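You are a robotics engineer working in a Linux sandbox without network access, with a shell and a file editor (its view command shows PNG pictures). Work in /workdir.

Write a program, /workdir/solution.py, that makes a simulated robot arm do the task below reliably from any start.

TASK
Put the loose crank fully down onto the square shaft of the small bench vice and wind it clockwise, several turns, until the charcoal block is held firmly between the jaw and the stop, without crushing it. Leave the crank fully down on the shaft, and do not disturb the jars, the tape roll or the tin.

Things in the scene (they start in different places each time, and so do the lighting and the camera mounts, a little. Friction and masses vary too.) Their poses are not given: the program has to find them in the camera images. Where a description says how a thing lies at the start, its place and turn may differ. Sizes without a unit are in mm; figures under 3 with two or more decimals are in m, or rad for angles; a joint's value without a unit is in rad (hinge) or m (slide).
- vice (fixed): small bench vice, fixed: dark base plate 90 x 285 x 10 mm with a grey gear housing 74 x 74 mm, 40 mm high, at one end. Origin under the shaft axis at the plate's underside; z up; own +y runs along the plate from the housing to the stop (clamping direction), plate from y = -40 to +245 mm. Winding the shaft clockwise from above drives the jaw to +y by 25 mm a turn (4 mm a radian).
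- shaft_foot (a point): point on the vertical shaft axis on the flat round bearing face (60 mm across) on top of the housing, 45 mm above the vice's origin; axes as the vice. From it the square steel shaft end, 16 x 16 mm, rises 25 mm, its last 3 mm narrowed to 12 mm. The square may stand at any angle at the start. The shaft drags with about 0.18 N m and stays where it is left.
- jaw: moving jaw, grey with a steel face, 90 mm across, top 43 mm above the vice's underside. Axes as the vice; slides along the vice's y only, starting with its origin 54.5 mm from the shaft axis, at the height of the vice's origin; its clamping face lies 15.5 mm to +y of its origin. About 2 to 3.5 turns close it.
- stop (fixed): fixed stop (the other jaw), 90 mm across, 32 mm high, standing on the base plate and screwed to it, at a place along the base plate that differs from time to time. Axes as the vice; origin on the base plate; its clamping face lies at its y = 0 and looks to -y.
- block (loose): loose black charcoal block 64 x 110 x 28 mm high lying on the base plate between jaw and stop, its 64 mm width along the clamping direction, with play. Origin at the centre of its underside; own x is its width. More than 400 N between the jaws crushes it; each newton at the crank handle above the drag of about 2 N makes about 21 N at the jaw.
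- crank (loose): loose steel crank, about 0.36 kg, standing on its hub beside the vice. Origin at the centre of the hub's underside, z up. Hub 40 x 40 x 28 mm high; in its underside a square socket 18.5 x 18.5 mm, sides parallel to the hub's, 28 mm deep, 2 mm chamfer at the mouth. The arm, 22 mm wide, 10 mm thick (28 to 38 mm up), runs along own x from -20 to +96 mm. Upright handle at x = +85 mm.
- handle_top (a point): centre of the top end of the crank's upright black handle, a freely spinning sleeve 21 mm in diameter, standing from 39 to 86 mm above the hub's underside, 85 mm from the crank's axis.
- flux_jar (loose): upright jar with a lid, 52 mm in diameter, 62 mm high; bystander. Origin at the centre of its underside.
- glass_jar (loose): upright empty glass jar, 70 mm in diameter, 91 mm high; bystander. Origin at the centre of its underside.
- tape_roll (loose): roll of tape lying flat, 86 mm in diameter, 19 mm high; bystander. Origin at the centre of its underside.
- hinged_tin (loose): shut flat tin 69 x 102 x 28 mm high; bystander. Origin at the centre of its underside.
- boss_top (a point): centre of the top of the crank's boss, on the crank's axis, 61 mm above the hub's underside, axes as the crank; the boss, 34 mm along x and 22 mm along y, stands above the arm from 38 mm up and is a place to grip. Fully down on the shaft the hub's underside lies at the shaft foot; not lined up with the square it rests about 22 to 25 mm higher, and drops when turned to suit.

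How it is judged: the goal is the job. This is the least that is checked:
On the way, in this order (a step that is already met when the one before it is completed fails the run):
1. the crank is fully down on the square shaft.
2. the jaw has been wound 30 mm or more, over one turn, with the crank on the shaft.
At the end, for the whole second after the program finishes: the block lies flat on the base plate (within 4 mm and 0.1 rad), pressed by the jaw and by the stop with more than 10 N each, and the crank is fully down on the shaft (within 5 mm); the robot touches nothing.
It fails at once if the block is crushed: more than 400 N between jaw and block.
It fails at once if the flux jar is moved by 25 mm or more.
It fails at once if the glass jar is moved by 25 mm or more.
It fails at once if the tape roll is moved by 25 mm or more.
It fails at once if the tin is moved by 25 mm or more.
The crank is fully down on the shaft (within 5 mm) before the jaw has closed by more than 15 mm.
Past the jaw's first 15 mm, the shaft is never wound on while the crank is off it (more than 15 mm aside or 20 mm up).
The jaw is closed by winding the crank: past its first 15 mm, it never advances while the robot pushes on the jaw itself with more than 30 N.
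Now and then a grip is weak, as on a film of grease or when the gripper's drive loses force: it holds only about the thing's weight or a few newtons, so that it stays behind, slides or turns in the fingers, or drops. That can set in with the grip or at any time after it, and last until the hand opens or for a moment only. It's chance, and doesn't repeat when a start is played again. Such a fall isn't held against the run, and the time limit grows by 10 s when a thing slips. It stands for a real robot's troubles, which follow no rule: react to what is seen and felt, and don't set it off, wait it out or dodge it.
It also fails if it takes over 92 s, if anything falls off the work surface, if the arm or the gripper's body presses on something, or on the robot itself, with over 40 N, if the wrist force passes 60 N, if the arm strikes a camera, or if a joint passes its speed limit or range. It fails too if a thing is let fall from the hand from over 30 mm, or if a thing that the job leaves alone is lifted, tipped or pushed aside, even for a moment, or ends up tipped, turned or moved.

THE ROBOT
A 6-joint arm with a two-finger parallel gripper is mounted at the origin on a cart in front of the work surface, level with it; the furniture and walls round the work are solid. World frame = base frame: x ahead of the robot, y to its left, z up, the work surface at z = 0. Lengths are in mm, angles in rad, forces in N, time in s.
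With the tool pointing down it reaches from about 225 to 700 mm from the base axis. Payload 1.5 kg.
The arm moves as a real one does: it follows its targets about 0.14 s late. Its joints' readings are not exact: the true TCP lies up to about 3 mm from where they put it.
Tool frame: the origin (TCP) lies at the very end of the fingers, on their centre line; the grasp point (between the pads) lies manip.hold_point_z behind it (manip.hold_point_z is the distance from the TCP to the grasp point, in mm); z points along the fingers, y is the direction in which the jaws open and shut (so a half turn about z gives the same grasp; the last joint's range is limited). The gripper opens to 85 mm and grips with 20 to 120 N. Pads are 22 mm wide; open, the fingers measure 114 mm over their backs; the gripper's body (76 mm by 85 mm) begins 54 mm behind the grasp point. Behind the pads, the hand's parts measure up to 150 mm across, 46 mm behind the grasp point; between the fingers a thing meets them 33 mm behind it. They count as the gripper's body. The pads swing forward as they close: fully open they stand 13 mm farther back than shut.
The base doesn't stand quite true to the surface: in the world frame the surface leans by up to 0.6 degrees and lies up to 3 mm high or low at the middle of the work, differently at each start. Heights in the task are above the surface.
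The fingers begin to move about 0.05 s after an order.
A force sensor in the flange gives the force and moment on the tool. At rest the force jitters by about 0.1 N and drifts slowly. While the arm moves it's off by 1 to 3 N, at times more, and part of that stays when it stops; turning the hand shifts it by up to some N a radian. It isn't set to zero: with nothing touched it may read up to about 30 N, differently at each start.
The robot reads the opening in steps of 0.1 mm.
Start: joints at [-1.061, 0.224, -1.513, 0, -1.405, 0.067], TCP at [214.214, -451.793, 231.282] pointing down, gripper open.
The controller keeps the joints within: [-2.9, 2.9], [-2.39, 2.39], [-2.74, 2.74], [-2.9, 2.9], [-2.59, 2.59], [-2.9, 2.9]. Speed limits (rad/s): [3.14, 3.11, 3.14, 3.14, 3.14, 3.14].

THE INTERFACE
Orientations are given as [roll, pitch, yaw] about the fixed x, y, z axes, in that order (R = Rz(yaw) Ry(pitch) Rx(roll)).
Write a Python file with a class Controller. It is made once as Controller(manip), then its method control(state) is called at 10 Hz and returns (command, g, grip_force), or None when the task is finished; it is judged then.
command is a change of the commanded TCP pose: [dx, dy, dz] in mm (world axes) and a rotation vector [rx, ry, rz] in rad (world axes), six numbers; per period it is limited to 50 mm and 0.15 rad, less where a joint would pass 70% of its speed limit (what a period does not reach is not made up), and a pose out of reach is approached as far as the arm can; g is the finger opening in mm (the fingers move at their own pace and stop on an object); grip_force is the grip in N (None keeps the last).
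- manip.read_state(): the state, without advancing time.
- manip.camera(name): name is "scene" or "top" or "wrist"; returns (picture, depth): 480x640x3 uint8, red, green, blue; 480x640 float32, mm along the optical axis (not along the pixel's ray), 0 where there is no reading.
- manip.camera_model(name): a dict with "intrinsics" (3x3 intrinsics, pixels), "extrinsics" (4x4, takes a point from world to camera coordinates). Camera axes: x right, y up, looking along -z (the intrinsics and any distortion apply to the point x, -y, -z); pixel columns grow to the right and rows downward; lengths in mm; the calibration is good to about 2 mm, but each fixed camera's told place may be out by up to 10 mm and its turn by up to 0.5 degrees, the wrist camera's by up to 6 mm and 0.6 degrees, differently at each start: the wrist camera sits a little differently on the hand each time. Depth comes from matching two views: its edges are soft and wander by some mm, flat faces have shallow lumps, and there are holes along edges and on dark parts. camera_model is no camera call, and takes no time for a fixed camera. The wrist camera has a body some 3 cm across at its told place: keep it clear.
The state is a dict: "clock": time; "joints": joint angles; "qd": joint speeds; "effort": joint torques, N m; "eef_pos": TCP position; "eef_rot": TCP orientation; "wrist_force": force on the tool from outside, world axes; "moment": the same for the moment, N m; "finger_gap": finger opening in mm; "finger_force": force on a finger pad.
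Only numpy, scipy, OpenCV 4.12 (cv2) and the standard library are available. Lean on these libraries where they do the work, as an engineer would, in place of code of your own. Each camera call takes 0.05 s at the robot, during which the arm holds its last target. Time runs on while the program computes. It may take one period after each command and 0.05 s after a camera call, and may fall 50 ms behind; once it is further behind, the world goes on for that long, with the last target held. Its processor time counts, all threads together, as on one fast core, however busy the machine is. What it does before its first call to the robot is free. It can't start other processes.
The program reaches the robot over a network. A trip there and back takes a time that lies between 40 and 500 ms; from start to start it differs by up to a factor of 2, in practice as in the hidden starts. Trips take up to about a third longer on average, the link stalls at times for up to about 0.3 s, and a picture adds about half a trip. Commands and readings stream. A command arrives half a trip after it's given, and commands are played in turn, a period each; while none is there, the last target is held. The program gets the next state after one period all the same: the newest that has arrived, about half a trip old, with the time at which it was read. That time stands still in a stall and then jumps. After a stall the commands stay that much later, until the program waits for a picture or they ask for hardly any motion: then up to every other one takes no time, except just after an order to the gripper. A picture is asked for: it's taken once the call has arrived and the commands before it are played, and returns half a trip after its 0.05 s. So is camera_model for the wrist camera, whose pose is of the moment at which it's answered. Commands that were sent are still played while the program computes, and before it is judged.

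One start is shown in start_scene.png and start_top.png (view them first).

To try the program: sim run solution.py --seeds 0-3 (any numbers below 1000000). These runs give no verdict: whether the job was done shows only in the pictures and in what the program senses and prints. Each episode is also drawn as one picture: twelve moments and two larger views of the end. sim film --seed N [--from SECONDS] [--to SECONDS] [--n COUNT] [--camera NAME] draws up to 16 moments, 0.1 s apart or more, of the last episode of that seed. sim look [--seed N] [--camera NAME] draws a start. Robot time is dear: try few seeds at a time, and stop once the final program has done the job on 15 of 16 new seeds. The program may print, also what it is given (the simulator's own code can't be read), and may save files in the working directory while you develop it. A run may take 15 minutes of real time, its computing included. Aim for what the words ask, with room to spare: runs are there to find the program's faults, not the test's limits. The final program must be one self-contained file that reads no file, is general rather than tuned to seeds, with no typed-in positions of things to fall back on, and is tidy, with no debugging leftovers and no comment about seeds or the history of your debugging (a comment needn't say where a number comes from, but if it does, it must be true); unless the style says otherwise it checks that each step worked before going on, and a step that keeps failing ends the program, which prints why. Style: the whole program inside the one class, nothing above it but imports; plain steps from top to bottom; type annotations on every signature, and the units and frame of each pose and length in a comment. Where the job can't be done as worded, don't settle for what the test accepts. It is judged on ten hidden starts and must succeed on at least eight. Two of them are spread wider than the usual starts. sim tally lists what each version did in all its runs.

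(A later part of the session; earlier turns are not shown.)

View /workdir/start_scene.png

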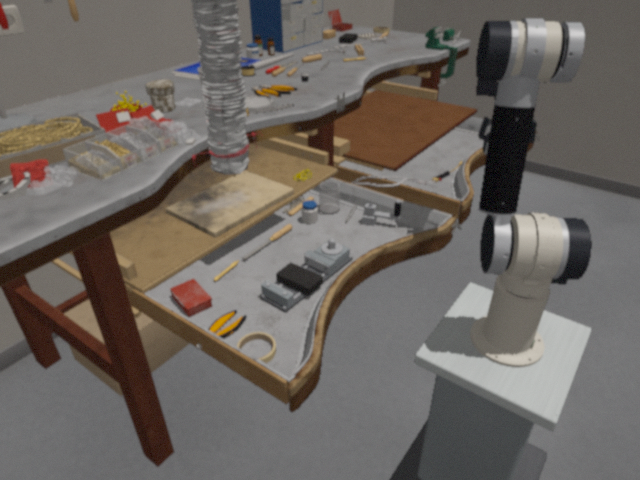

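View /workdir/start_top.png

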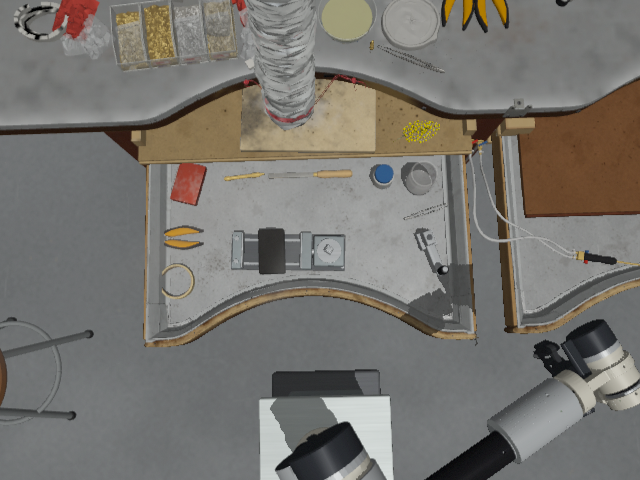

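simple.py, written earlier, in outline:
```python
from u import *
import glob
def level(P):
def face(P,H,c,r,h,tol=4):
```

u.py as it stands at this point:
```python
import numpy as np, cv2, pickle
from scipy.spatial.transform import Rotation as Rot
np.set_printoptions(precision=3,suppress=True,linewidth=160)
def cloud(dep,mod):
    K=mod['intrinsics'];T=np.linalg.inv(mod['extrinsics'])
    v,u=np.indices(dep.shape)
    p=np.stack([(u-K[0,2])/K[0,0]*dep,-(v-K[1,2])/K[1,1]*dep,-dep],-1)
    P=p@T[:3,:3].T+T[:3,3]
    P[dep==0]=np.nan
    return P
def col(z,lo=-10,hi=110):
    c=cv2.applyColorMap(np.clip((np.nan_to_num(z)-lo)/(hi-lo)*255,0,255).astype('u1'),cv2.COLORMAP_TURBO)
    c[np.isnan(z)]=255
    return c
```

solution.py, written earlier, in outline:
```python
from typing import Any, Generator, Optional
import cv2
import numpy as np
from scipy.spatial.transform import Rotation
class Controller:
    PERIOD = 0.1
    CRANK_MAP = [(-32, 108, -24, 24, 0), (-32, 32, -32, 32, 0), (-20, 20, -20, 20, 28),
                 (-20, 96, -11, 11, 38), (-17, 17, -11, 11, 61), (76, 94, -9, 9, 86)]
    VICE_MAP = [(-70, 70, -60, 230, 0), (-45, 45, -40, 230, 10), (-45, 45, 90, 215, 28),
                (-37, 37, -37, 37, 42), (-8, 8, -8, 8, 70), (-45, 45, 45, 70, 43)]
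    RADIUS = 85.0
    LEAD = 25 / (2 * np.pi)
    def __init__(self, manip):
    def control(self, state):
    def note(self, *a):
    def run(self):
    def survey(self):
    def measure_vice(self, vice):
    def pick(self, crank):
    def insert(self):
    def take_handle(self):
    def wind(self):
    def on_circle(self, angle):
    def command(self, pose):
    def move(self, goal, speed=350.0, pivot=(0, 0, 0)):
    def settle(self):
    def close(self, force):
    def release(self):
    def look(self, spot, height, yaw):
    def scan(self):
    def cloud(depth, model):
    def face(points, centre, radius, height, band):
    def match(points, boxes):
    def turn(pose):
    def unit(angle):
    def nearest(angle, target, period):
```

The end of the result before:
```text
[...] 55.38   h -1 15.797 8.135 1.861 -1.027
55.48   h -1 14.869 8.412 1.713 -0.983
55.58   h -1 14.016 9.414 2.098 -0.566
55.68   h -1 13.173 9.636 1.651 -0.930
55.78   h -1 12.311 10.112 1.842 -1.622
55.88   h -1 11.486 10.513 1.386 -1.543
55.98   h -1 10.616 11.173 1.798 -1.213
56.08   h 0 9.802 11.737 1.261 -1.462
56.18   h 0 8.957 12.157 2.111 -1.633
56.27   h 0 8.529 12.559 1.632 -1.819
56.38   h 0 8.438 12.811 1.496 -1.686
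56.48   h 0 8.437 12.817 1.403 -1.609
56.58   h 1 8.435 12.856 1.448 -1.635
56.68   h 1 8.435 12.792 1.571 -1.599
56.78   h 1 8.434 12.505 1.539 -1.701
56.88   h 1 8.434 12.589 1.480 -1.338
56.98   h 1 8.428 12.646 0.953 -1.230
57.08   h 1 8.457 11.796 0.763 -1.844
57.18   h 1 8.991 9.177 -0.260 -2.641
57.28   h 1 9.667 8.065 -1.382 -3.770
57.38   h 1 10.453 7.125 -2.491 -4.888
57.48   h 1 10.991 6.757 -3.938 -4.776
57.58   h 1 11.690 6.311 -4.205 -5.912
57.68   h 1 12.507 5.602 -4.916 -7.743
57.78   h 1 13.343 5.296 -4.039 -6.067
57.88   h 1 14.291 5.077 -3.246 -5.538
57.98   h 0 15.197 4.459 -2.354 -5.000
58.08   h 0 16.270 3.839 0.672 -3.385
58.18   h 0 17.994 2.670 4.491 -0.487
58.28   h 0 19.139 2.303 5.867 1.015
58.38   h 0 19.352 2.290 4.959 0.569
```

```bash
cd /workdir; python3 -c "
from simple import *
for k in ('11.7049','0.2411'):
    d=pickle.load(open(f'data/r_{k}.pkl','rb'));V=d['vars']
    print(k,V['held_yaw'])
    for st,p,o in d['log']:
        if 12.6<st['clock']<18.2:
            R=Rot.from_euler('xyz',st['eef_rot']);print(round(st['clock'],2),st['eef_pos'],R.inv().apply(st['wrist_force']),R.inv().apply(st['moment']),round(st['finger_force']))
    q=np.array([s['joints'] for s,_,_ in d['log']]);print(q.min(0),q.max(0))
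    print([ (s['clock'],s['eef_pos']) for s,_,_ in d['log'][:4]],d['pics'][0][3]['eef_pos'])
" | cut -c1-220 | awk 'NR%2==1 || length>150 || !/^1/'
```

```text
11.7049 0.0
12.77 [ 505.311 -246.955   43.24 ] [9.166 2.038 3.821] [ 0.009 -0.071  0.059] 0
12.97 [ 505.372 -246.987   37.413] [9.746 2.071 3.916] [ 0.006 -0.089  0.052] 0
13.17 [ 505.587 -247.049   37.096] [9.769 2.028 3.367] [-0.009 -0.074  0.047] 0
13.37 [ 505.805 -247.192   37.401] [ 11.946   2.754 -14.148] [-0.099  0.338  0.052] 100
13.57 [ 505.803 -247.19    37.399] [ 11.919   2.789 -14.244] [-0.107  0.349  0.069] 100
13.77 [ 505.788 -247.183   37.437] [ 9.988  3.213 -4.321] [-0.183 -0.003  0.059] 99
13.97 [ 500.447 -244.96    57.957] [9.137 3.59  9.194] [ 0.001 -0.115  0.047] 98
14.17 [ 503.324 -246.153  105.476] [9.142 0.202 7.187] [-0.028 -0.132  0.048] 98
14.37 [ 504.431 -244.371  130.472] [8.328 0.572 8.155] [ 0.033 -0.179  0.037] 98
14.57 [ 508.412 -221.42   136.624] [6.952 0.46  7.342] [ 0.05  -0.221  0.037] 98
14.77 [ 510.876 -169.69   136.435] [ 9.561 -0.593  7.896] [-0.005 -0.118  0.01 ] 98
14.97 [ 515.196 -110.198  136.842] [ 9.197 -0.209  7.017] [-0.019 -0.101  0.007] 98
15.17 [519.118 -52.732 136.971] [ 6.692 -4.256  7.438] [-0.038 -0.023 -0.013] 98
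15.37 [521.161 -16.718 136.99 ] [ 6.907 -5.229  7.903] [-0.01  -0.007 -0.021] 98
15.57 [521.894  -8.387 136.986] [ 6.362 -4.398  7.721] [-0.041 -0.084 -0.032] 98
15.77 [521.828  -8.383 136.415] [ 5.587 -4.067  7.644] [-0.025 -0.107 -0.026] 98
16.15 [522.161  -8.367 136.556] [ 6.054 -4.175  7.28 ] [-0.04  -0.102 -0.023] 98
16.35 [523.026  -8.328 132.57 ] [ 6.112 -3.533  5.783] [-0.041 -0.102 -0.033] 98
16.55 [522.049  -8.374 118.493] [ 5.704 -3.878  7.543] [-0.025 -0.095 -0.026] 98
16.75 [521.863  -8.384 111.765] [ 5.95  -4.752  7.539] [-0.028 -0.101 -0.032] 98
16.95 [522.143  -8.276 111.462] [ 6.232 -4.847  7.521] [-0.021 -0.097 -0.029] 98
17.15 [522.135  -7.673 111.419] [ 6.089 -4.666  7.245] [-0.033 -0.097 -0.022] 98
17.35 [521.926  -7.681 109.299] [ 5.982 -4.679  7.436] [-0.029 -0.095 -0.032] 98
17.55 [521.902  -7.683 106.304] [ 6.387 -3.652  7.49 ] [-0.041 -0.103 -0.019] 98
17.75 [521.964  -7.681 103.405] [ 6.26  -4.052  5.792] [-0.008 -0.065 -0.028] 98
17.95 [522.133  -7.649 100.462] [ 7.044 -4.65   6.85 ] [-0.033  0.096 -0.017] 98
18.15 [522.135  -7.645  97.451] [ 6.596 -4.539  7.37 ] [-0.024  0.151 -0.009] 98
[-1.061  0.018 -2.118 -0.23  -1.405 -2.731] [ 0.304  0.67  -1.138  0.001 -0.792  1.763]
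[(0.0, array([ 214.111, -451.538,  230.712])), (0.8667, array([ 214.111, -451.54 ,  230.714])), (0.9667, array([ 215.013, -449.962,  230.258])), (1.0667, array([ 220.202, -440.877,  227.771]))] [ 214.111 -451.538  230.71
0.2411 0.0
12.68 [ 486.234 -288.805   77.067] [-16.035  -1.12    1.424] [ 0.017 -0.954 -0.513] 0
12.88 [ 487.634 -288.329   67.695] [-15.51   -0.861   1.457] [-0.002 -0.915 -0.496] 0
13.08 [ 486.409 -287.121   48.014] [-15.101  -0.279   1.411] [-0.011 -0.914 -0.507] 0
13.28 [ 486.351 -286.871   37.655] [-15.406  -0.543   1.891] [-0.005 -0.93  -0.522] 0
13.48 [ 486.562 -286.922   35.904] [-15.526  -0.609   1.575] [ 0.002 -0.935 -0.51 ] 0
13.68 [ 486.686 -286.996   35.983] [-14.926   1.486  -5.733] [ 0.301 -0.743 -0.552] 16
13.88 [ 486.868 -287.089   36.21 ] [-13.896  -1.32  -16.526] [ 0.11  -0.61  -0.482] 100
14.08 [ 486.865 -287.093   36.209] [-14.118  -1.244 -16.344] [ 0.122 -0.629 -0.49 ] 100
14.28 [ 482.235 -284.675   41.752] [-15.279  -0.255   9.011] [ 0.045 -0.904 -0.507] 98
14.48 [ 483.512 -285.316   85.266] [-15.76   -0.176   5.992] [-0.061 -0.943 -0.497] 98
14.68 [ 484.809 -285.964  121.301] [-15.906  -0.803   4.616] [-0.003 -0.985 -0.501] 98
14.88 [ 491.924 -273.446  133.274] [-16.703  -1.86    5.809] [ 0.077 -1.038 -0.502] 98
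15.08 [ 511.717 -231.153  136.49 ] [-13.904   0.585   6.829] [ 0.003 -1.011 -0.514] 98
15.26 [ 532.253 -177.009  136.416] [-15.019  -1.624   6.265] [-0.114 -0.954 -0.525] 98
15.48 [ 555.077 -117.614  137.616] [-15.465  -0.483   6.117] [-0.066 -1.029 -0.538] 98
15.68 [574.831 -69.363 137.982] [-17.127   0.962   7.085] [-0.081 -0.996 -0.531] 98
15.88 [598.425 -11.032 137.951] [-14.919   1.771   6.006] [-0.18  -0.863 -0.559] 98
16.08 [611.177  22.057 137.387] [-14.234   2.964   4.948] [-0.215 -0.809 -0.554] 98
16.28 [613.206  26.771 136.263] [-15.378   2.275   5.805] [-0.194 -0.948 -0.56 ] 98
16.48 [613.576  26.806 135.972] [-15.562   2.6     5.68 ] [-0.2   -0.953 -0.582] 98
16.93 [613.736  26.819 135.655] [-15.35    2.428   5.409] [-0.174 -0.965 -0.558] 98
17.12 [613.496  26.797 134.141] [-15.951   1.449   4.866] [-0.046 -0.986 -0.567] 98
17.32 [614.867  26.928 124.792] [-15.306   1.447   4.363] [-0.168 -0.931 -0.558] 98
17.52 [613.756  26.817 115.305] [-15.398   2.159   5.444] [-0.189 -0.94  -0.548] 98
17.72 [613.875  26.828 113.791] [-15.076   2.162   5.907] [-0.177 -0.936 -0.551] 98
17.93 [613.809  27.349 113.591] [-15.315   2.217   5.986] [-0.186 -0.934 -0.549] 98
18.12 [613.861  27.361 111.782] [-15.339   2.23    5.427] [-0.152 -0.955 -0.554] 98
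[-1.061  0.088 -1.834 -0.205 -1.51  -2.676] [ 0.307  0.802 -0.83   0.001 -0.832  1.792]
[(0.0, array([ 214.112, -451.536,  230.717])), (0.9333, array([ 214.115, -451.539,  230.72 ])), (1.0333, array([ 215.557, -449.832,  231.308])), (1.1333, array([ 222.042, -440.891,  229.464]))] [ 214.113 -451.534  230.71
```

```bash
cd /workdir; cat > solution.py <<'E'
from typing import Any, Generator, Optional, Sequence

import cv2
import numpy as np
from scipy import ndimage
from scipy.optimize import least_squares
from scipy.spatial.transform import Rotation


class Controller:
    """Puts the crank on the vice's shaft and winds the jaw up against the block.

    Units are mm, rad, N and s. A pose is [x, y, z, roll, pitch, yaw] and a cloud is an array of
    points [..., 3]; both are in the world frame unless a comment names another frame. Each step
    is a generator that yields one order to the robot per period.
    """

    Order = tuple[np.ndarray, float, float]
    Step = Generator[Order, None, Any]

    # Shapes as boxes (x0, x1, y0, y1, z0, z1, corner radius), mm in the thing's own frame.
    CRANK = np.array([(-20, 20, -20, 20, 0, 28, 0),  # hub
                      (-20, 96, -11, 11, 28, 38, 0),  # arm
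                      (-17, 17, -11, 11, 28, 61, 0),  # boss
                      (74.5, 95.5, -10.5, 10.5, 28, 87, 10.5)])  # handle
    VICE = np.array([(-45, 45, -40, 245, 0, 10, 0),  # plate
                     (-45, 45, 90, 215, 0, 28, 0),  # mean height of the gaps, block and stop
                     (-37, 37, -37, 37, 0, 42, 0),  # housing
                     (-8, 8, -8, 8, 0, 70, 0),  # shaft
                     (-45, 45, 42, 70, 0, 43, 0)])  # jaw
    BOSS_GRIP = np.array([9.0, 0.0, 37.0])  # TCP on the boss, mm in the crank's frame
    RADIUS = 85.0  # crank axis to handle, mm
    LEAD = 25 / (2 * np.pi)  # jaw travel, mm per rad of the shaft
    PLAY = 0.17  # free turn of the socket on the square to either side, rad

    # Height map of everything within reach: corner (mm, world), cell size (mm), cells in x and y.
    MAP_CORNER, MAP_CELL, MAP_SIZE = np.array([225.0, -500.0]), 4.0, (135, 250)

    PERIOD = 0.1  # s
    OPEN = 36.0  # finger opening round the boss and the handle, mm
    CARRY_HEIGHT = 100.0  # world z of the hub's underside when carried, mm
    TIGHT = 11.0  # push on the handle that clamps the block with about 180 N
    SLACK = 1.6  # push on the handle at which it is let go, N

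    def __init__(self, manip: Any) -> None:
        self.manip = manip
        self.state: dict = {}
        self.pose = np.zeros(6)  # commanded TCP pose
        self.opening, self.grip = self.OPEN, 40.0  # commanded finger opening (mm) and grip (N)
        self.camera_place = np.zeros(3)  # told place of the wrist camera, mm in the tool frame
        self.camera_error = np.zeros(3)  # error of that place, mm in the tool frame
        self.steps = self.run()

    def control(self, state: dict) -> Optional[Order]:
        self.state = state
        try:
            return next(self.steps, None)
        except RuntimeError as reason:
            print(f"Stopped: {reason}")
            return None

    def note(self, *a):
        pass

    # ---------------------------------------------------------------- the job

    def run(self) -> Step:
        # 1. Find the vice and the crank roughly, from above.
        self.start()
        vice, crank = self.survey()

        # 2. Measure the shaft, and how far the jaw has to go.
        yield from self.measure_shaft(vice)
        yield from self.measure_stop(vice)
        shift = self.foot[:2] - vice[:2]
        crank[:2] += shift
        self.map_shift = shift
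        self.home = crank.copy()

        # 3. Put the crank on the shaft.
        for _ in range(5):
            crank = yield from self.find_crank(crank)
            if self.is_seated(crank):
                break
            crank = yield from self.mount(crank)
        else:
            raise RuntimeError("the crank could not be put on the shaft")

        # 4. Wind until the block is tight, and see that the crank stays where it is let go.
        square = self.nearest(self.square, crank[5], np.pi / 2)
        self.contact = square - self.PLAY - self.travel / self.LEAD
        for _ in range(6):
            tight = (yield from self.take_handle(crank)) and (yield from self.wind())
            yield from self.let_go()
            crank = yield from self.find_handle()
            if not self.is_seated(crank):
                raise RuntimeError("the crank has come off the shaft")
            self.note("sprang", (crank[5] - self.angle) * self.RADIUS, tight)
            if tight and (crank[5] - self.angle) * self.RADIUS < 15:
                print("Done: the block is clamped and the crank is down on the shaft.")
                return
        raise RuntimeError("the block could not be clamped")

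    def start(self) -> None:
        self.pose = np.r_[self.state["eef_pos"], self.state["eef_rot"]]
        self.pose[3] %= 2 * np.pi
        camera = np.linalg.inv(self.manip.camera_model("wrist")["extrinsics"])[:3, 3]
        self.camera_place = self.to_own(self.pose, camera)

    def survey(self) -> tuple[np.ndarray, np.ndarray]:
        """Rough poses of the vice and the crank from the top camera."""
        picture, depth = self.manip.camera("top")
        model = self.manip.camera_model("top")
        points = self.cloud(depth, model)
        floor = np.median(points[np.abs(points[..., 2]) < 25, 2])
        points[..., 2] -= floor
        self.heights = self.height_map(points[points[..., 2] < 130])
        # The block and the handle are black: map the distance to black at about their heights.
        grey = cv2.cvtColor(picture, cv2.COLOR_RGB2GRAY)
        black = grey < 0.4 * np.median(grey[np.abs(points[..., 2]) < 5])
        rays = self.cloud(np.ones_like(depth), model)[black]
        camera = np.linalg.inv(model["extrinsics"])[:3, 3]
        spots = camera + (rays - camera) * ((floor + 65 - camera[2]) / (rays[:, 2:] - camera[2]))
        to_black = ndimage.distance_transform_edt(np.isinf(self.height_map(spots))) * self.MAP_CELL
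        vice = self.match(self.VICE, 25, np.clip(to_black - 25, 0, 12), 145j)
        crank = self.match(self.CRANK, 12, np.clip(to_black - 6, 0, 12), self.RADIUS)
        return vice, crank

    def measure_shaft(self, vice: np.ndarray) -> Step:
        """Two views half a turn apart give both the shaft and the wrist camera's own error."""
        feet, squares, slopes = [], [], []
        for yaw in (-np.pi / 2, np.pi / 2):
            points = yield from self.look(vice[:2], 120, yaw)
            floor = self.floor_plane(points)
            top = self.face(points, vice[:2], 28, floor @ np.r_[vice[:2], 1] + 68, 8, "shaft")
            centre = top.mean(axis=0)
            feet.append(np.r_[centre, floor @ np.r_[centre, 1] + 45])
            squares.append(-np.mean(((top - centre) @ [1, 1j]) ** 4))
            slopes.append(floor[:2])
            self.note("shaft", feet[-1], np.angle(squares[-1]) / 4, len(top))
        self.foot = np.mean(feet, axis=0)  # shaft foot, mm
        self.square = np.angle(np.sum(squares)) / 4  # yaw of one of the square's sides
        self.slope = np.mean(slopes, axis=0)  # rise of the surface per mm of x and of y
        # A floor seen off z = 0 is as likely the camera's error as the surface's: split it.
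        lift = (self.foot[2] - 45) / 2
        self.foot[2] -= lift
        self.camera_error += self.turn(self.pose).inv().apply(np.r_[(feet[1] - feet[0])[:2] / 2, lift])

    def measure_stop(self, vice: np.ndarray) -> Step:
        """The jaw's travel until the block is caught, mm."""
        guess = self.foot[:2] + 216 * self.unit(vice[5] + np.pi / 2)
        points = yield from self.look(guess, 120, np.pi / 2)
        floor = self.floor_plane(points)
        heights = np.nan_to_num(points[..., 2] - points[..., :2] @ floor[:2] - floor[2])
        points[..., 2] = cv2.medianBlur(heights.astype(np.float32), 5)
        stop = self.face(points, guess, 65, 43, 3, "stop").mean(axis=0)
        # Less half the stop's thickness, the block's width and the jaw face's first place.
        self.travel = np.linalg.norm(stop - self.foot[:2]) - 13.5 - 64 - 70
        self.note("vice", self.foot, self.square, "travel", self.travel, self.camera_error)
        if not 35 < self.travel < 105:
            raise RuntimeError(f"a jaw travel of {self.travel:.0f} mm does not fit this vice")

    def find_crank(self, guess: np.ndarray) -> Step:
        """The crank's pose from a close look at where it should be, else from a wider search."""
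        crank = yield from self.inspect(guess)
        for spot in (guess[:2], self.foot[:2], self.home[:2]):
            if crank is None:
                found = yield from self.search(spot)
                crank = None if found is None else (yield from self.inspect(found))
        if crank is None:
            raise RuntimeError("the crank is nowhere to be seen")
        return crank

    def inspect(self, guess: np.ndarray) -> Step:
        """A close look at the crank: its pose, or None if it is not near the guess."""
        on_shaft = self.is_seated(guess)
        yaw = self.winding_yaw() if on_shaft else self.grip_yaw(guess)
        spot = self.to_world(guess, [35, 0, 30])[:2] + 25 * self.unit(yaw)
        points = yield from self.look(spot, max(120, guess[2] + 115), yaw)
        return self.fit_crank(self.loose_points(points), guess)

    def search(self, spot: np.ndarray) -> Step:
        """Looks widely round a spot for a crank that has fallen, however it lies."""
        raise RuntimeError("search")
        yield

    def mount(self, crank: np.ndarray) -> Step:
        """One try at moving the crank to the shaft. Returns where it is then thought to be."""
        if not (yield from self.pick(crank)):
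            return crank
        if self.check_hold():
            heading = self.nearest(self.square, self.held_yaw + np.clip(self.pose[5], 1.7, 1.9), np.pi / 2)
            seat = np.r_[self.foot, 0, 0, heading]
            yield from self.carry(seat, 32)
            if self.check_hold() and (yield from self.insert(seat)):
                yield from self.let_go()
                return seat
        if self.is_gripping():
            return (yield from self.set_down())
        self.opening = self.OPEN
        return np.r_[self.last_grip[:2], crank[2:]]

    def pick(self, crank: np.ndarray) -> Step:
        """Grips the boss and lifts the crank a little."""
        flip = self.nearest(self.grip_yaw(crank) - crank[5], 0, 2 * np.pi)
        grasp = self.combine(crank, np.r_[self.BOSS_GRIP, np.pi, 0, flip])
        self.held = self.combine(self.inverse(grasp), crank)  # crank's pose in the tool frame
        self.held_yaw = flip
        if not (yield from self.grasp(self.for_arm(grasp), 34, 100)):
            yield from self.let_go()
            return False
        yield from self.move(self.raised(self.pose, 25), 150)
        yield from self.settle()
        return True

    def check_hold(self) -> bool:
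        """Measures how the crank sits in the fingers; False if it has slid, turned or dropped."""
        if not self.is_gripping():
            self.note("hold: empty")
            return False
        own = self.to_own(self.held, self.to_own(self.seen_pose(), self.scan()[::2, ::2].reshape(-1, 3)))
        strip = own[(np.abs(own - [17, 0, 44]) < [47, 6, 32]).all(axis=1)]
        if len(strip) < 30:
            self.note("hold: nothing seen")
            return False

        def slipped(x: np.ndarray) -> np.ndarray:
            return np.array([x[0], 0, x[1], 0, x[2], 0])

        fit = least_squares(lambda x: self.distance(self.to_own(slipped(x), strip)), np.zeros(3),
                            loss="soft_l1", f_scale=0.5, x_scale=[1, 1, 0.02], max_nfev=25)
        self.note("hold", fit.x, len(strip), np.median(np.abs(fit.fun)))
        self.held = self.combine(self.held, slipped(fit.x))
        tilt = np.arccos(-self.turn(self.held).as_matrix()[2, 2])
        return bool(np.abs(fit.x[:2]).max() < 5 and tilt < 0.08)

    def carry(self, crank: np.ndarray, clearance: float) -> Step:
        """Brings the held crank to `clearance` mm above the given pose, over everything else."""
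        goal = self.hand_for(crank)
        height = max(goal[2] - crank[2] + self.CARRY_HEIGHT, self.pose[2])
        yield from self.move(np.r_[self.pose[:2], height, goal[3:5], self.pose[5]])
        yield from self.move(np.r_[goal[:2], height, goal[3:]])
        yield from self.move(self.raised(goal, clearance), 150)
        yield from self.settle()

    def insert(self, seat: np.ndarray) -> Step:
        """Lowers the socket over the square; while it will not go down, tries it turned a little."""
        heading = seat[5]
        for turn in (0, -0.25, 0.25, -0.5, 0.5, -0.78):
            seat[5] = heading + turn
            goal = self.hand_for(seat)
            if turn:
                yield from self.move(np.r_[goal[:2], self.pose[2] + 3, goal[3:]])
                yield from self.settle()
            yield from self.creep(self.raised(goal, -2))
            firm = self.check_hold()
            above = self.combine(self.seen_pose(), self.held)[2] - self.foot[2]
            self.note("insert", turn, above, self.seen_pose()[:3] - goal[:3])
            if not self.is_gripping() or above < 8:
                return True
            if not firm:
                break
        return False

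    def set_down(self) -> Step:
        """Stands the crank back on its first place, to be gripped anew."""
        yield from self.carry(self.home, 25)
        yield from self.creep(self.raised(self.pose, -32))
        crank = self.combine(self.seen_pose(), self.held)
        yield from self.let_go()
        return np.r_[crank[:2], self.home[2:5], crank[5]]

    def find_handle(self) -> Step:
        """The pose of the crank on the shaft, its yaw counting whole turns."""
        guess = np.r_[self.foot, 0, 0, self.angle]
        spot = self.to_world(guess, [35, 0, 30])[:2] + 25 * self.unit(self.winding_yaw())
        points = self.loose_points((yield from self.look(spot, 165, self.winding_yaw())))
        top = points[(np.abs(points[:, 2] - self.foot[2] - 86) < 8)
                     & (np.linalg.norm(points[:, :2] - self.foot[:2], axis=1) < 100)]
        if len(top) < 10:
            raise RuntimeError("the handle is not to be seen over the vice")
        x, y = np.median(top[:, :2], axis=0) - self.foot[:2]
        guess[5] = self.nearest(np.arctan2(y, x), self.angle, 2 * np.pi)
        crank = self.fit_crank(points, guess)
        if crank is None:
            raise RuntimeError("the crank is not to be seen on the shaft")
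        return crank

    def take_handle(self, crank: np.ndarray) -> Step:
        """Grips the handle, the hand leaning back to keep the wrist clear of what is behind the vice."""
        handle = self.to_world(crank, [self.RADIUS, 0, 74])
        x, y = handle[:2] - self.foot[:2]
        self.angle = self.nearest(np.arctan2(y, x), crank[5], 2 * np.pi)
        grasp = np.r_[handle, np.pi, 0.25, self.winding_yaw()]
        grasp[:3] = self.to_world(grasp, [0, 0, self.manip.hold_point_z])
        return (yield from self.grasp(grasp, 38, 25))

    def wind(self) -> Step:
        """Winds until the block is tight, then eases off. False if the handle slipped or bound."""
        self.centre = self.pose[:3] - self.on_circle(self.angle)  # centre of the TCP's circle, mm
        speed = 0.0  # along the handle's circle, mm/s
        while True:
            push, behind = self.feel_handle()
            left = (self.angle - self.contact) * self.RADIUS  # handle travel to the block, mm
            self.note("  w", np.array([left, left + behind, push, *(self.state["wrist_force"] - self.zero), self.state["finger_gap"], self.state["finger_force"]]))
            if not self.is_gripping():
                self.note("handle lost", left, self.state["finger_gap"])
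                return False
            if push > self.TIGHT or np.linalg.norm(self.state["wrist_force"] - self.zero) > 24:
                break
            if left < -200:
                raise RuntimeError("the jaw has gone past where the block should be")
            speed = min(speed + 15, 110, max(16, 1.5 * (left - 25)))
            # Whatever the link's delay, the order never runs far ahead of the arm.
            step = np.clip(6 + 0.3 * speed - behind, 0, speed * self.PERIOD)
            yield self.turn_handle(-step)
        tight = push > self.TIGHT and left < 60
        self.note("tight", tight, left + behind, push)

        # The screw runs back under load, and a handle let go then would fling the jaw open.
        eased = 0.0
        while eased < 26 and push > self.SLACK and self.is_gripping():
            step = np.clip(0.25 * (push - self.SLACK), 0.3, 1.5)
            eased += step
            yield self.turn_handle(step)
            push, behind = self.feel_handle()
            self.note("  e", eased, left + eased + behind, push, self.state["wrist_force"] - self.zero)
        yield from self.settle()
        self.note("eased", eased, self.feel_handle()[0], self.state["wrist_force"] - self.zero)
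        return tight and self.is_gripping()

    def feel_handle(self) -> tuple[float, float]:
        """Clockwise push on the handle (N), and how far the hand is behind its order (mm)."""
        x, y = (self.state["eef_pos"] - self.centre)[:2]
        seen = self.nearest(np.arctan2(y, x), self.angle, 2 * np.pi)
        force = (self.state["wrist_force"] - self.zero)[:2]
        self.outward = self.unit(seen) * (force @ self.unit(seen))
        return force @ self.unit(seen + np.pi / 2), (seen - self.angle) * self.RADIUS

    def turn_handle(self, step: float) -> Order:
        """Moves `step` mm anticlockwise on the circle, whose centre gives way to radial force."""
        self.angle += step / self.RADIUS
        self.centre[:2] += 0.015 * self.outward
        return self.order(np.r_[self.centre + self.on_circle(self.angle), self.pose[3:]])

    def on_circle(self, angle: float) -> np.ndarray:
        """The handle's offset from the shaft, mm in world axes."""
        arm = self.RADIUS * self.unit(angle)
        return np.r_[arm, arm @ self.slope]

    def is_seated(self, crank: np.ndarray) -> bool:
        return bool(np.linalg.norm(crank[:2] - self.foot[:2]) < 6 and abs(crank[2] - self.foot[2]) < 3.5)

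    def winding_yaw(self) -> float:
        """Hand yaw that has the camera towards the base, short of the last joint's limit."""
        return np.arctan2(self.foot[1], self.foot[0]) + 2.7

    def grip_yaw(self, crank: np.ndarray) -> float:
        """Hand yaw along the crank's arm that the last joint can reach."""
        return self.nearest(crank[5], np.arctan2(crank[1], crank[0]) + 1.15, np.pi)

    def hand_for(self, crank: np.ndarray) -> np.ndarray:
        """TCP pose that puts the held crank at the given pose."""
        return self.for_arm(self.combine(crank, self.inverse(self.held)))

    def for_arm(self, pose: np.ndarray) -> np.ndarray:
        """The TCP pose with its angles counted so that a straight move suits the last joint."""
        bearing = np.arctan2(pose[1], pose[0])
        yaw = np.clip(self.nearest(pose[5], bearing, 2 * np.pi), bearing - 2.7, bearing + 2.8)
        return np.r_[pose[:3], pose[3] % (2 * np.pi), pose[4], yaw]

    # ---------------------------------------------------------------- arm and hand

    def order(self, pose: np.ndarray) -> Order:
        """The order that takes the commanded TCP to `pose`."""
        change = np.r_[pose[:3] - self.pose[:3], (self.turn(pose) * self.turn(self.pose).inv()).as_rotvec()]
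        self.pose = pose
        if self.is_gripping():
            self.last_grip = self.state["eef_pos"]
        return change, self.opening, self.grip

    def move(self, goal: np.ndarray, speed: float = 350.0, pivot: Sequence[float] = (0, 0, 0)) -> Step:
        """Moves to `goal` at `speed` mm/s, with `pivot` (mm, tool frame) on a straight line."""
        start, end = (np.r_[self.to_world(pose, pivot), pose[3:]] for pose in (self.pose, goal))
        duration = max(np.linalg.norm(goal[:3] - self.pose[:3]) / speed,
                       np.linalg.norm(goal[3:] - self.pose[3:]) / 1.35)
        rates = np.convolve(np.ones(int(duration / self.PERIOD) + 1), np.ones(4))
        for share in np.cumsum(rates) / rates.sum():
            pose = start + share * (end - start)
            pose[:3] -= self.turn(pose).apply(pivot)
            yield self.order(pose)

    def settle(self) -> Step:
        """Waits until the arm has come to rest at its order."""
        for _ in range(25):
            yield self.order(self.pose)
            if np.linalg.norm(self.state["eef_pos"] - self.pose[:3]) < 2.5 and np.abs(self.state["qd"]).max() < 0.015:
                return
        self.note("unsettled", self.state["eef_pos"] - self.pose[:3])

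    def creep(self, goal: np.ndarray) -> Step:
        """Moves slowly towards `goal`, giving way sideways, until there or in contact.

        Returns the distance that was left, mm.
        """
        zero = self.state["wrist_force"]
        way = (goal - self.pose)[:3] / np.linalg.norm((goal - self.pose)[:3])
        for _ in range(80):
            force = self.state["wrist_force"] - zero
            ahead = (self.pose[:3] - self.state["eef_pos"]) @ way
            left = (goal - self.pose)[:3] @ way
            self.note("  c", left, ahead, force)
            if -force @ way > 10:
                yield self.order(self.pose - np.r_[way * max(ahead - 0.5, 0), 0, 0, 0])
                break
            if left + ahead < 1.5 and left < 0.1:
                break
            # The order stays within 5 mm of the arm, which bounds the force whatever the delay.
            step = way * np.clip(min(5 - ahead, left), 0, 2.5) + 0.03 * (force - way * (force @ way))
            yield self.order(self.pose + np.r_[step, 0, 0, 0])
        yield from self.settle()
        return (goal - self.pose)[:3] @ way

    def grasp(self, pose: np.ndarray, run_in: float, force: float) -> Step:
        """Comes in to `pose` over `run_in` mm along the fingers and grips with `force` N."""
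        self.opening = self.OPEN
        ready = np.r_[self.to_world(pose, [0, 0, -run_in]), pose[3:]]
        yield from self.move(np.r_[ready[:2], max(self.pose[2] - 20, ready[2]), ready[3:]])
        yield from self.move(ready, 250)
        yield from self.settle()
        if (yield from self.creep(pose)) > 6:
            self.note("grasp blocked")
            return False
        self.zero = self.state["wrist_force"]
        self.opening, self.grip = 0.0, force
        gaps = [np.inf, np.inf]
        while len(gaps) < 20 and not (gaps[-1] < self.OPEN - 5 and gaps[-2] - gaps[-1] < 0.3):
            clock = self.state["clock"]
            yield self.order(self.pose)
            if self.state["clock"] > clock:
                gaps.append(self.state["finger_gap"])
        self.note("gripped", self.state["finger_gap"], self.state["finger_force"], self.state["wrist_force"] - self.zero)
        return self.is_gripping()

    def let_go(self) -> Step:
        """Opens the fingers and draws them back."""
        self.opening = self.OPEN + 2
        for _ in range(20):
            yield self.order(self.pose)
            if self.state["finger_gap"] > self.OPEN - 1:
                break
        self.note("opened", self.state["wrist_force"] - self.zero)
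        yield from self.move(np.r_[self.to_world(self.pose, [0, 0, -65]), self.pose[3:]], 250)

    def is_gripping(self) -> bool:
        """Whether the fingers are shut on something as thick as the boss or the handle."""
        return self.opening == 0 and 17.5 < self.state["finger_gap"] < 25

    def seen_pose(self) -> np.ndarray:
        return np.r_[self.state["eef_pos"], self.state["eef_rot"]]

    # ---------------------------------------------------------------- cameras

    def look(self, spot: np.ndarray, height: float, yaw: float) -> Step:
        """The cloud seen with the wrist camera straight above `spot` and the TCP at `height`."""
        pivot = (self.camera_place - self.camera_error) * [1, 1, 0]
        goal = np.r_[spot, height, np.pi, 0, yaw]
        goal[:3] -= self.turn(goal).apply(pivot)
        if self.pose[2] < height - 25:
            yield from self.move(np.r_[self.pose[:2], height, self.pose[3:]])
        yield from self.move(goal, pivot=pivot)
        yield from self.settle()
        return self.scan()

    def scan(self) -> np.ndarray:
        depth = self.manip.camera("wrist")[1]
        return self.cloud(depth, self.manip.camera_model("wrist")) - self.turn(self.pose).apply(self.camera_error)

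    @staticmethod
    def cloud(depth: np.ndarray, model: dict) -> np.ndarray:
        """One world point per pixel, NaN where there is no depth."""
        k, place = model["intrinsics"], np.linalg.inv(model["extrinsics"])
        row, column = np.indices(depth.shape)
        rays = np.stack([(column - k[0, 2]) / k[0, 0], (k[1, 2] - row) / k[1, 1], -np.ones(depth.shape)], axis=-1)
        return (rays * np.where(depth > 0, depth, np.nan)[..., None]) @ place[:3, :3].T + place[:3, 3]

    @staticmethod
    def floor_plane(points: np.ndarray) -> np.ndarray:
        """The work surface as (a, b, c) of z = a x + b y + c."""
        low = points[::6, ::6][np.abs(points[::6, ::6, 2]) < 18]
        basis = np.c_[low[:, :2], np.ones(len(low))]
        plane = np.array([0, 0, np.median(low[:, 2])])
        for band in (5, 3, 1.5, 1, 1):
            near = np.abs(basis @ plane - low[:, 2]) < band
            plane = np.linalg.lstsq(basis[near], low[near, 2], rcond=None)[0]
        return plane

    @staticmethod
    def face(points: np.ndarray, centre: np.ndarray, radius: float, z: float, band: float, name: str) -> np.ndarray:
        """The xy points of the level face near `centre` that lies within `band` of `z`."""
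        level = points[np.abs(points[..., 2] - z) < band, :2]
        for _ in range(4):
            face = level[np.linalg.norm(level - centre, axis=1) < radius]
            if len(face) < 50:
                raise RuntimeError(f"the {name} is not where the top camera put it")
            centre = face.mean(axis=0)
        return face

    def loose_points(self, points: np.ndarray) -> np.ndarray:
        """A thinned cloud without the surface, the fingers and the top of the vice's housing."""
        floor = self.floor_plane(points)
        points = points[::2, ::2].reshape(-1, 3)
        height = points[:, 2] - points[:, :2] @ floor[:2] - floor[2]
        housing = (np.linalg.norm(points[:, :2] - self.foot[:2], axis=1) < 52) & (height < 48)
        return points[(height > 5) & (points[:, 2] < self.pose[2] - 8) & ~housing]

    def fit_crank(self, points: np.ndarray, guess: np.ndarray) -> Optional[np.ndarray]:
        """The crank's pose fitted to the points near a guess; None if they are not a crank."""
        pose = guess
        for reach in (14, 7, 4):
            near = points[self.distance(self.to_own(pose, points)) < reach]
            if len(near) < 100:
                return None
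            near = near[::len(near) // 600 + 1]
            fit = least_squares(lambda x: self.distance(self.to_own(x, near)), pose, loss="cauchy",
                                f_scale=reach / 4, x_scale=[1, 1, 1, 0.02, 0.02, 0.02], max_nfev=15)
            pose = fit.x
        own = self.to_own(pose, near)
        on = own[np.abs(fit.fun) < 1.5]
        self.note("fit", pose, pose - guess, len(on) / len(near), len(near), np.sum(on[:, 0] < 20), np.sum(on[:, 2] > 65))
        return pose if len(on) > 0.7 * len(near) and np.sum(on[:, 0] < 20) > 40 and np.sum(on[:, 2] > 65) > 10 else None

    def distance(self, own: np.ndarray) -> np.ndarray:
        """Signed distance from the crank's surface, of points in the crank's frame."""
        low, high, corner = self.CRANK[:, 0:6:2], self.CRANK[:, 1:6:2], self.CRANK[:, 6]
        out = np.abs(own[:, None] - (low + high) / 2) - (high - low) / 2
        x, y, z = out[..., 0] + corner, out[..., 1] + corner, out[..., 2]
        side = np.hypot(np.maximum(x, 0), np.maximum(y, 0)) + np.minimum(np.maximum(x, y), 0) - corner
        return (np.hypot(np.maximum(side, 0), np.maximum(z, 0)) + np.minimum(np.maximum(side, z), 0)).min(axis=1)

    def height_map(self, points: np.ndarray) -> np.ndarray:
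        """The highest z in each cell of the map, minus infinity where there is no point."""
        index = np.round((points[:, :2] - self.MAP_CORNER) / self.MAP_CELL).astype(int)
        inside = ((index >= 0) & (index < self.MAP_SIZE)).all(axis=1)
        heights = np.full(self.MAP_SIZE, -np.inf, np.float32)
        np.maximum.at(heights, tuple(index[inside].T), points[inside, 2])
        return heights

    def match(self, boxes: np.ndarray, margin: float, to_black: np.ndarray, black: complex) -> np.ndarray:
        """The upright pose at which a shape, with `margin` mm of bare floor round it, best fits
        the height map. `black` is x + iy, in the shape's frame, of a part that is black."""
        seen = np.isfinite(self.heights).astype(np.float32)
        heights = np.clip(self.heights, -10, 100) * seen
        reach = int((np.abs(boxes[:, :4]).max() + margin) / self.MAP_CELL) + 2
        steps = np.arange(-reach, reach + 1) * self.MAP_CELL
        found = []
        for yaw in np.linspace(-np.pi, np.pi, 48, endpoint=False):
            own = (steps[:, None] + 1j * steps) * np.exp(-1j * yaw)
            shape, mask = np.zeros((2, *own.shape), np.float32)
            for x0, x1, y0, y1, _, top, _ in boxes:
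                outside = np.max([x0 - own.real, own.real - x1, y0 - own.imag, own.imag - y1], axis=0)
                shape[outside <= 0], mask[outside <= margin] = top, 1
            shape = cv2.GaussianBlur(shape, (0, 0), 1)
            # Mean square height error under the mask, an unseen cell counting as 20 mm wrong.
            terms = ((heights ** 2, mask), (heights, -2 * mask * shape), (seen, mask * (shape ** 2 - 400)))
            cost = 400 + sum(cv2.filter2D(a, -1, b, borderType=cv2.BORDER_CONSTANT) for a, b in terms) / mask.sum()
            part = black * np.exp(1j * yaw) / self.MAP_CELL
            cost += ndimage.shift(to_black, (-part.real, -part.imag), order=0, mode="nearest") ** 2
            best = np.unravel_index(cost.argmin(), self.MAP_SIZE)
            found.append((cost[best], *(self.MAP_CORNER + self.MAP_CELL * np.array(best)), 0, 0, 0, yaw))
        self.found = found
        return np.array(min(found)[1:])

    # ---------------------------------------------------------------- geometry

    @staticmethod
    def turn(pose: np.ndarray) -> Rotation:
        return Rotation.from_euler("xyz", pose[3:])

    def to_world(self, pose: np.ndarray, own: Sequence[float]) -> np.ndarray:
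        return self.turn(pose).apply(own) + pose[:3]

    def to_own(self, pose: np.ndarray, points: np.ndarray) -> np.ndarray:
        return (points - pose[:3]) @ self.turn(pose).as_matrix()

    def combine(self, pose: np.ndarray, relative: np.ndarray) -> np.ndarray:
        """A pose given in the frame of `pose`, brought to the frame that `pose` is given in."""
        return np.r_[self.to_world(pose, relative[:3]), (self.turn(pose) * self.turn(relative)).as_euler("xyz")]

    def inverse(self, pose: np.ndarray) -> np.ndarray:
        return np.r_[self.to_own(pose, np.zeros(3)), self.turn(pose).inv().as_euler("xyz")]

    @staticmethod
    def raised(pose: np.ndarray, rise: float) -> np.ndarray:
        return pose + [0, 0, rise, 0, 0, 0]

    @staticmethod
    def unit(angle: float) -> np.ndarray:
        return np.array([np.cos(angle), np.sin(angle)])

    @staticmethod
    def nearest(angle: float, target: float, period: float) -> float:
        """`angle` plus the number of whole periods that brings it nearest to `target`."""
        return angle + period * np.round((target - angle) / period)
E
cat > off.py <<'E'
from u import *
import glob,time
from solution import Controller
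class M:
    hold_point_z=18.7
    def __init__(s,p):s.p=p
    def camera(s,n):return s.p[:2]
    def camera_model(s,n):return s.p[2]
for f in sorted(glob.glob('data/top_*')):
    c=Controller(M(pickle.load(open(f,'rb'))['top']));L=[]
    m=c.match
    def mm(*a):
        r=m(*a);b=sorted(c.found);alt=[q for q in b if np.hypot(q[1]-r[0],q[2]-r[1])>24 or np.cos(q[6]-r[5])<.5][0];L.append((b[0][0]**.5,alt[0]**.5));return r
    c.match=mm;t=time.time();v,k=c.survey();print(f,v[[0,1,5]],k[[0,1,5]],np.ravel(L),round(time.time()-t,2))
rng=np.random.default_rng(0)
for f in sorted(glob.glob('data/w_*')):
    d=pickle.load(open(f,'rb'));vp,va,cp,ca=d['est'];c=Controller(None);c.foot=np.r_[vp,45];c.pose=np.r_[0,0,135,0,0,0.];c.note=lambda *a:print(*a)
    P=c.loose_points(c.cloud(*d['crank'][1:3]));r=c.fit_crank(P,np.r_[cp,0,0,0,ca]);c.note=lambda *a:0;E=[];t=time.time()
    for i in range(30):
        q=c.fit_crank(P,r*[1,1,1,0,0,1]+rng.uniform(-1,1,6)*[12,12,6,0,0,.12]);E.append(np.full(6,np.nan) if q is None else q-r)
    print(np.isnan(E)[:,0].sum(),np.nanmax(np.abs(E),0),(time.time()-t)/30)
E
OMP_NUM_THREADS=1 python3 off.py
```

```text
data/top_0.2411.pkl [617.  24.   0.] [ 489.    -296.       1.833] [10.381 12.608 10.394 14.209] 1.46
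data/top_1.7566.pkl [549.     60.      0.131] [ 537.    -104.      -2.749] [11.303 14.022  8.803 17.836] 1.34
data/top_11.7049.pkl [509.    -12.     -0.131] [ 497.    -252.       2.225] [10.712 13.406 10.459 17.984] 1.17
data/top_11.8237.pkl [537.    -76.     -0.131] [ 457.    -212.       0.131] [ 9.186 15.441 10.151 18.157] 1.17
data/top_2.5354.pkl [597.     32.     -0.131] [513.   -68.    -1.44] [ 9.662 13.634  8.969 17.437] 1.18
data/top_23.2443.pkl [545.     56.     -0.131] [ 473.    -296.       0.785] [10.618 13.217 13.395 15.115] 1.18
data/top_25.6288.pkl [585.    -60.     -0.131] [ 461.    -116.      -1.309] [11.644 14.419 11.459 15.216] 1.36
data/top_32.4470.pkl [545.   8.   0.] [ 453.   -164.     -1.44] [10.44  14.882 10.886 16.753] 1.27
data/top_4.9882.pkl [613. -44.   0.] [ 461.    -272.      -2.618] [11.176 14.327 12.975 17.896] 1.18
data/top_5.2521.pkl [597.  20.   0.] [ 525.    -256.       0.131] [11.369 14.345 10.541 15.684] 1.18
data/top_5.9718.pkl [557. -20.   0.] [ 485.    -140.      -0.785] [ 8.416 11.941 10.614 18.955] 1.16
data/top_9.4441.pkl [513.      4.     -0.131] [ 457. -212.    0.] [12.252 15.045  8.993 17.492] 1.16
fit [ 488.858 -286.804   -3.574    0.012   -0.006    1.844] [-0.142  9.196 -3.574  0.012 -0.006  0.011] 0.8194690265486726 565 228 32
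6 [0.69  0.407 0.205 0.03  0.006 0.01 ] 0.11330498854319254
fit [ 502.937 -250.467   -1.575    0.022    0.009    2.248] [ 5.937  1.533 -1.575  0.022  0.009  0.023] 0.8791946308724832 596 288 44
12 [0.268 0.241 0.046 0.006 0.002 0.009] 0.08196009794871012
fit [ 479.565 -300.072    8.2     -0.039   -0.149    0.861] [ 6.565 -4.072  8.2   -0.039 -0.149  0.076] 0.5008403361344538 595 193 18
Traceback (most recent call last):
  File "/workdir/off.py", line 20, in <module>
    q=c.fit_crank(P,r*[1,1,1,0,0,1]+rng.uniform(-1,1,6)*[12,12,6,0,0,.12]);E.append(np.full(6,np.nan) if q is None else q-r)
                    ~^~~~~~~~~~~~~~
TypeError: can't multiply sequence by non-int of type 'NoneType'
```

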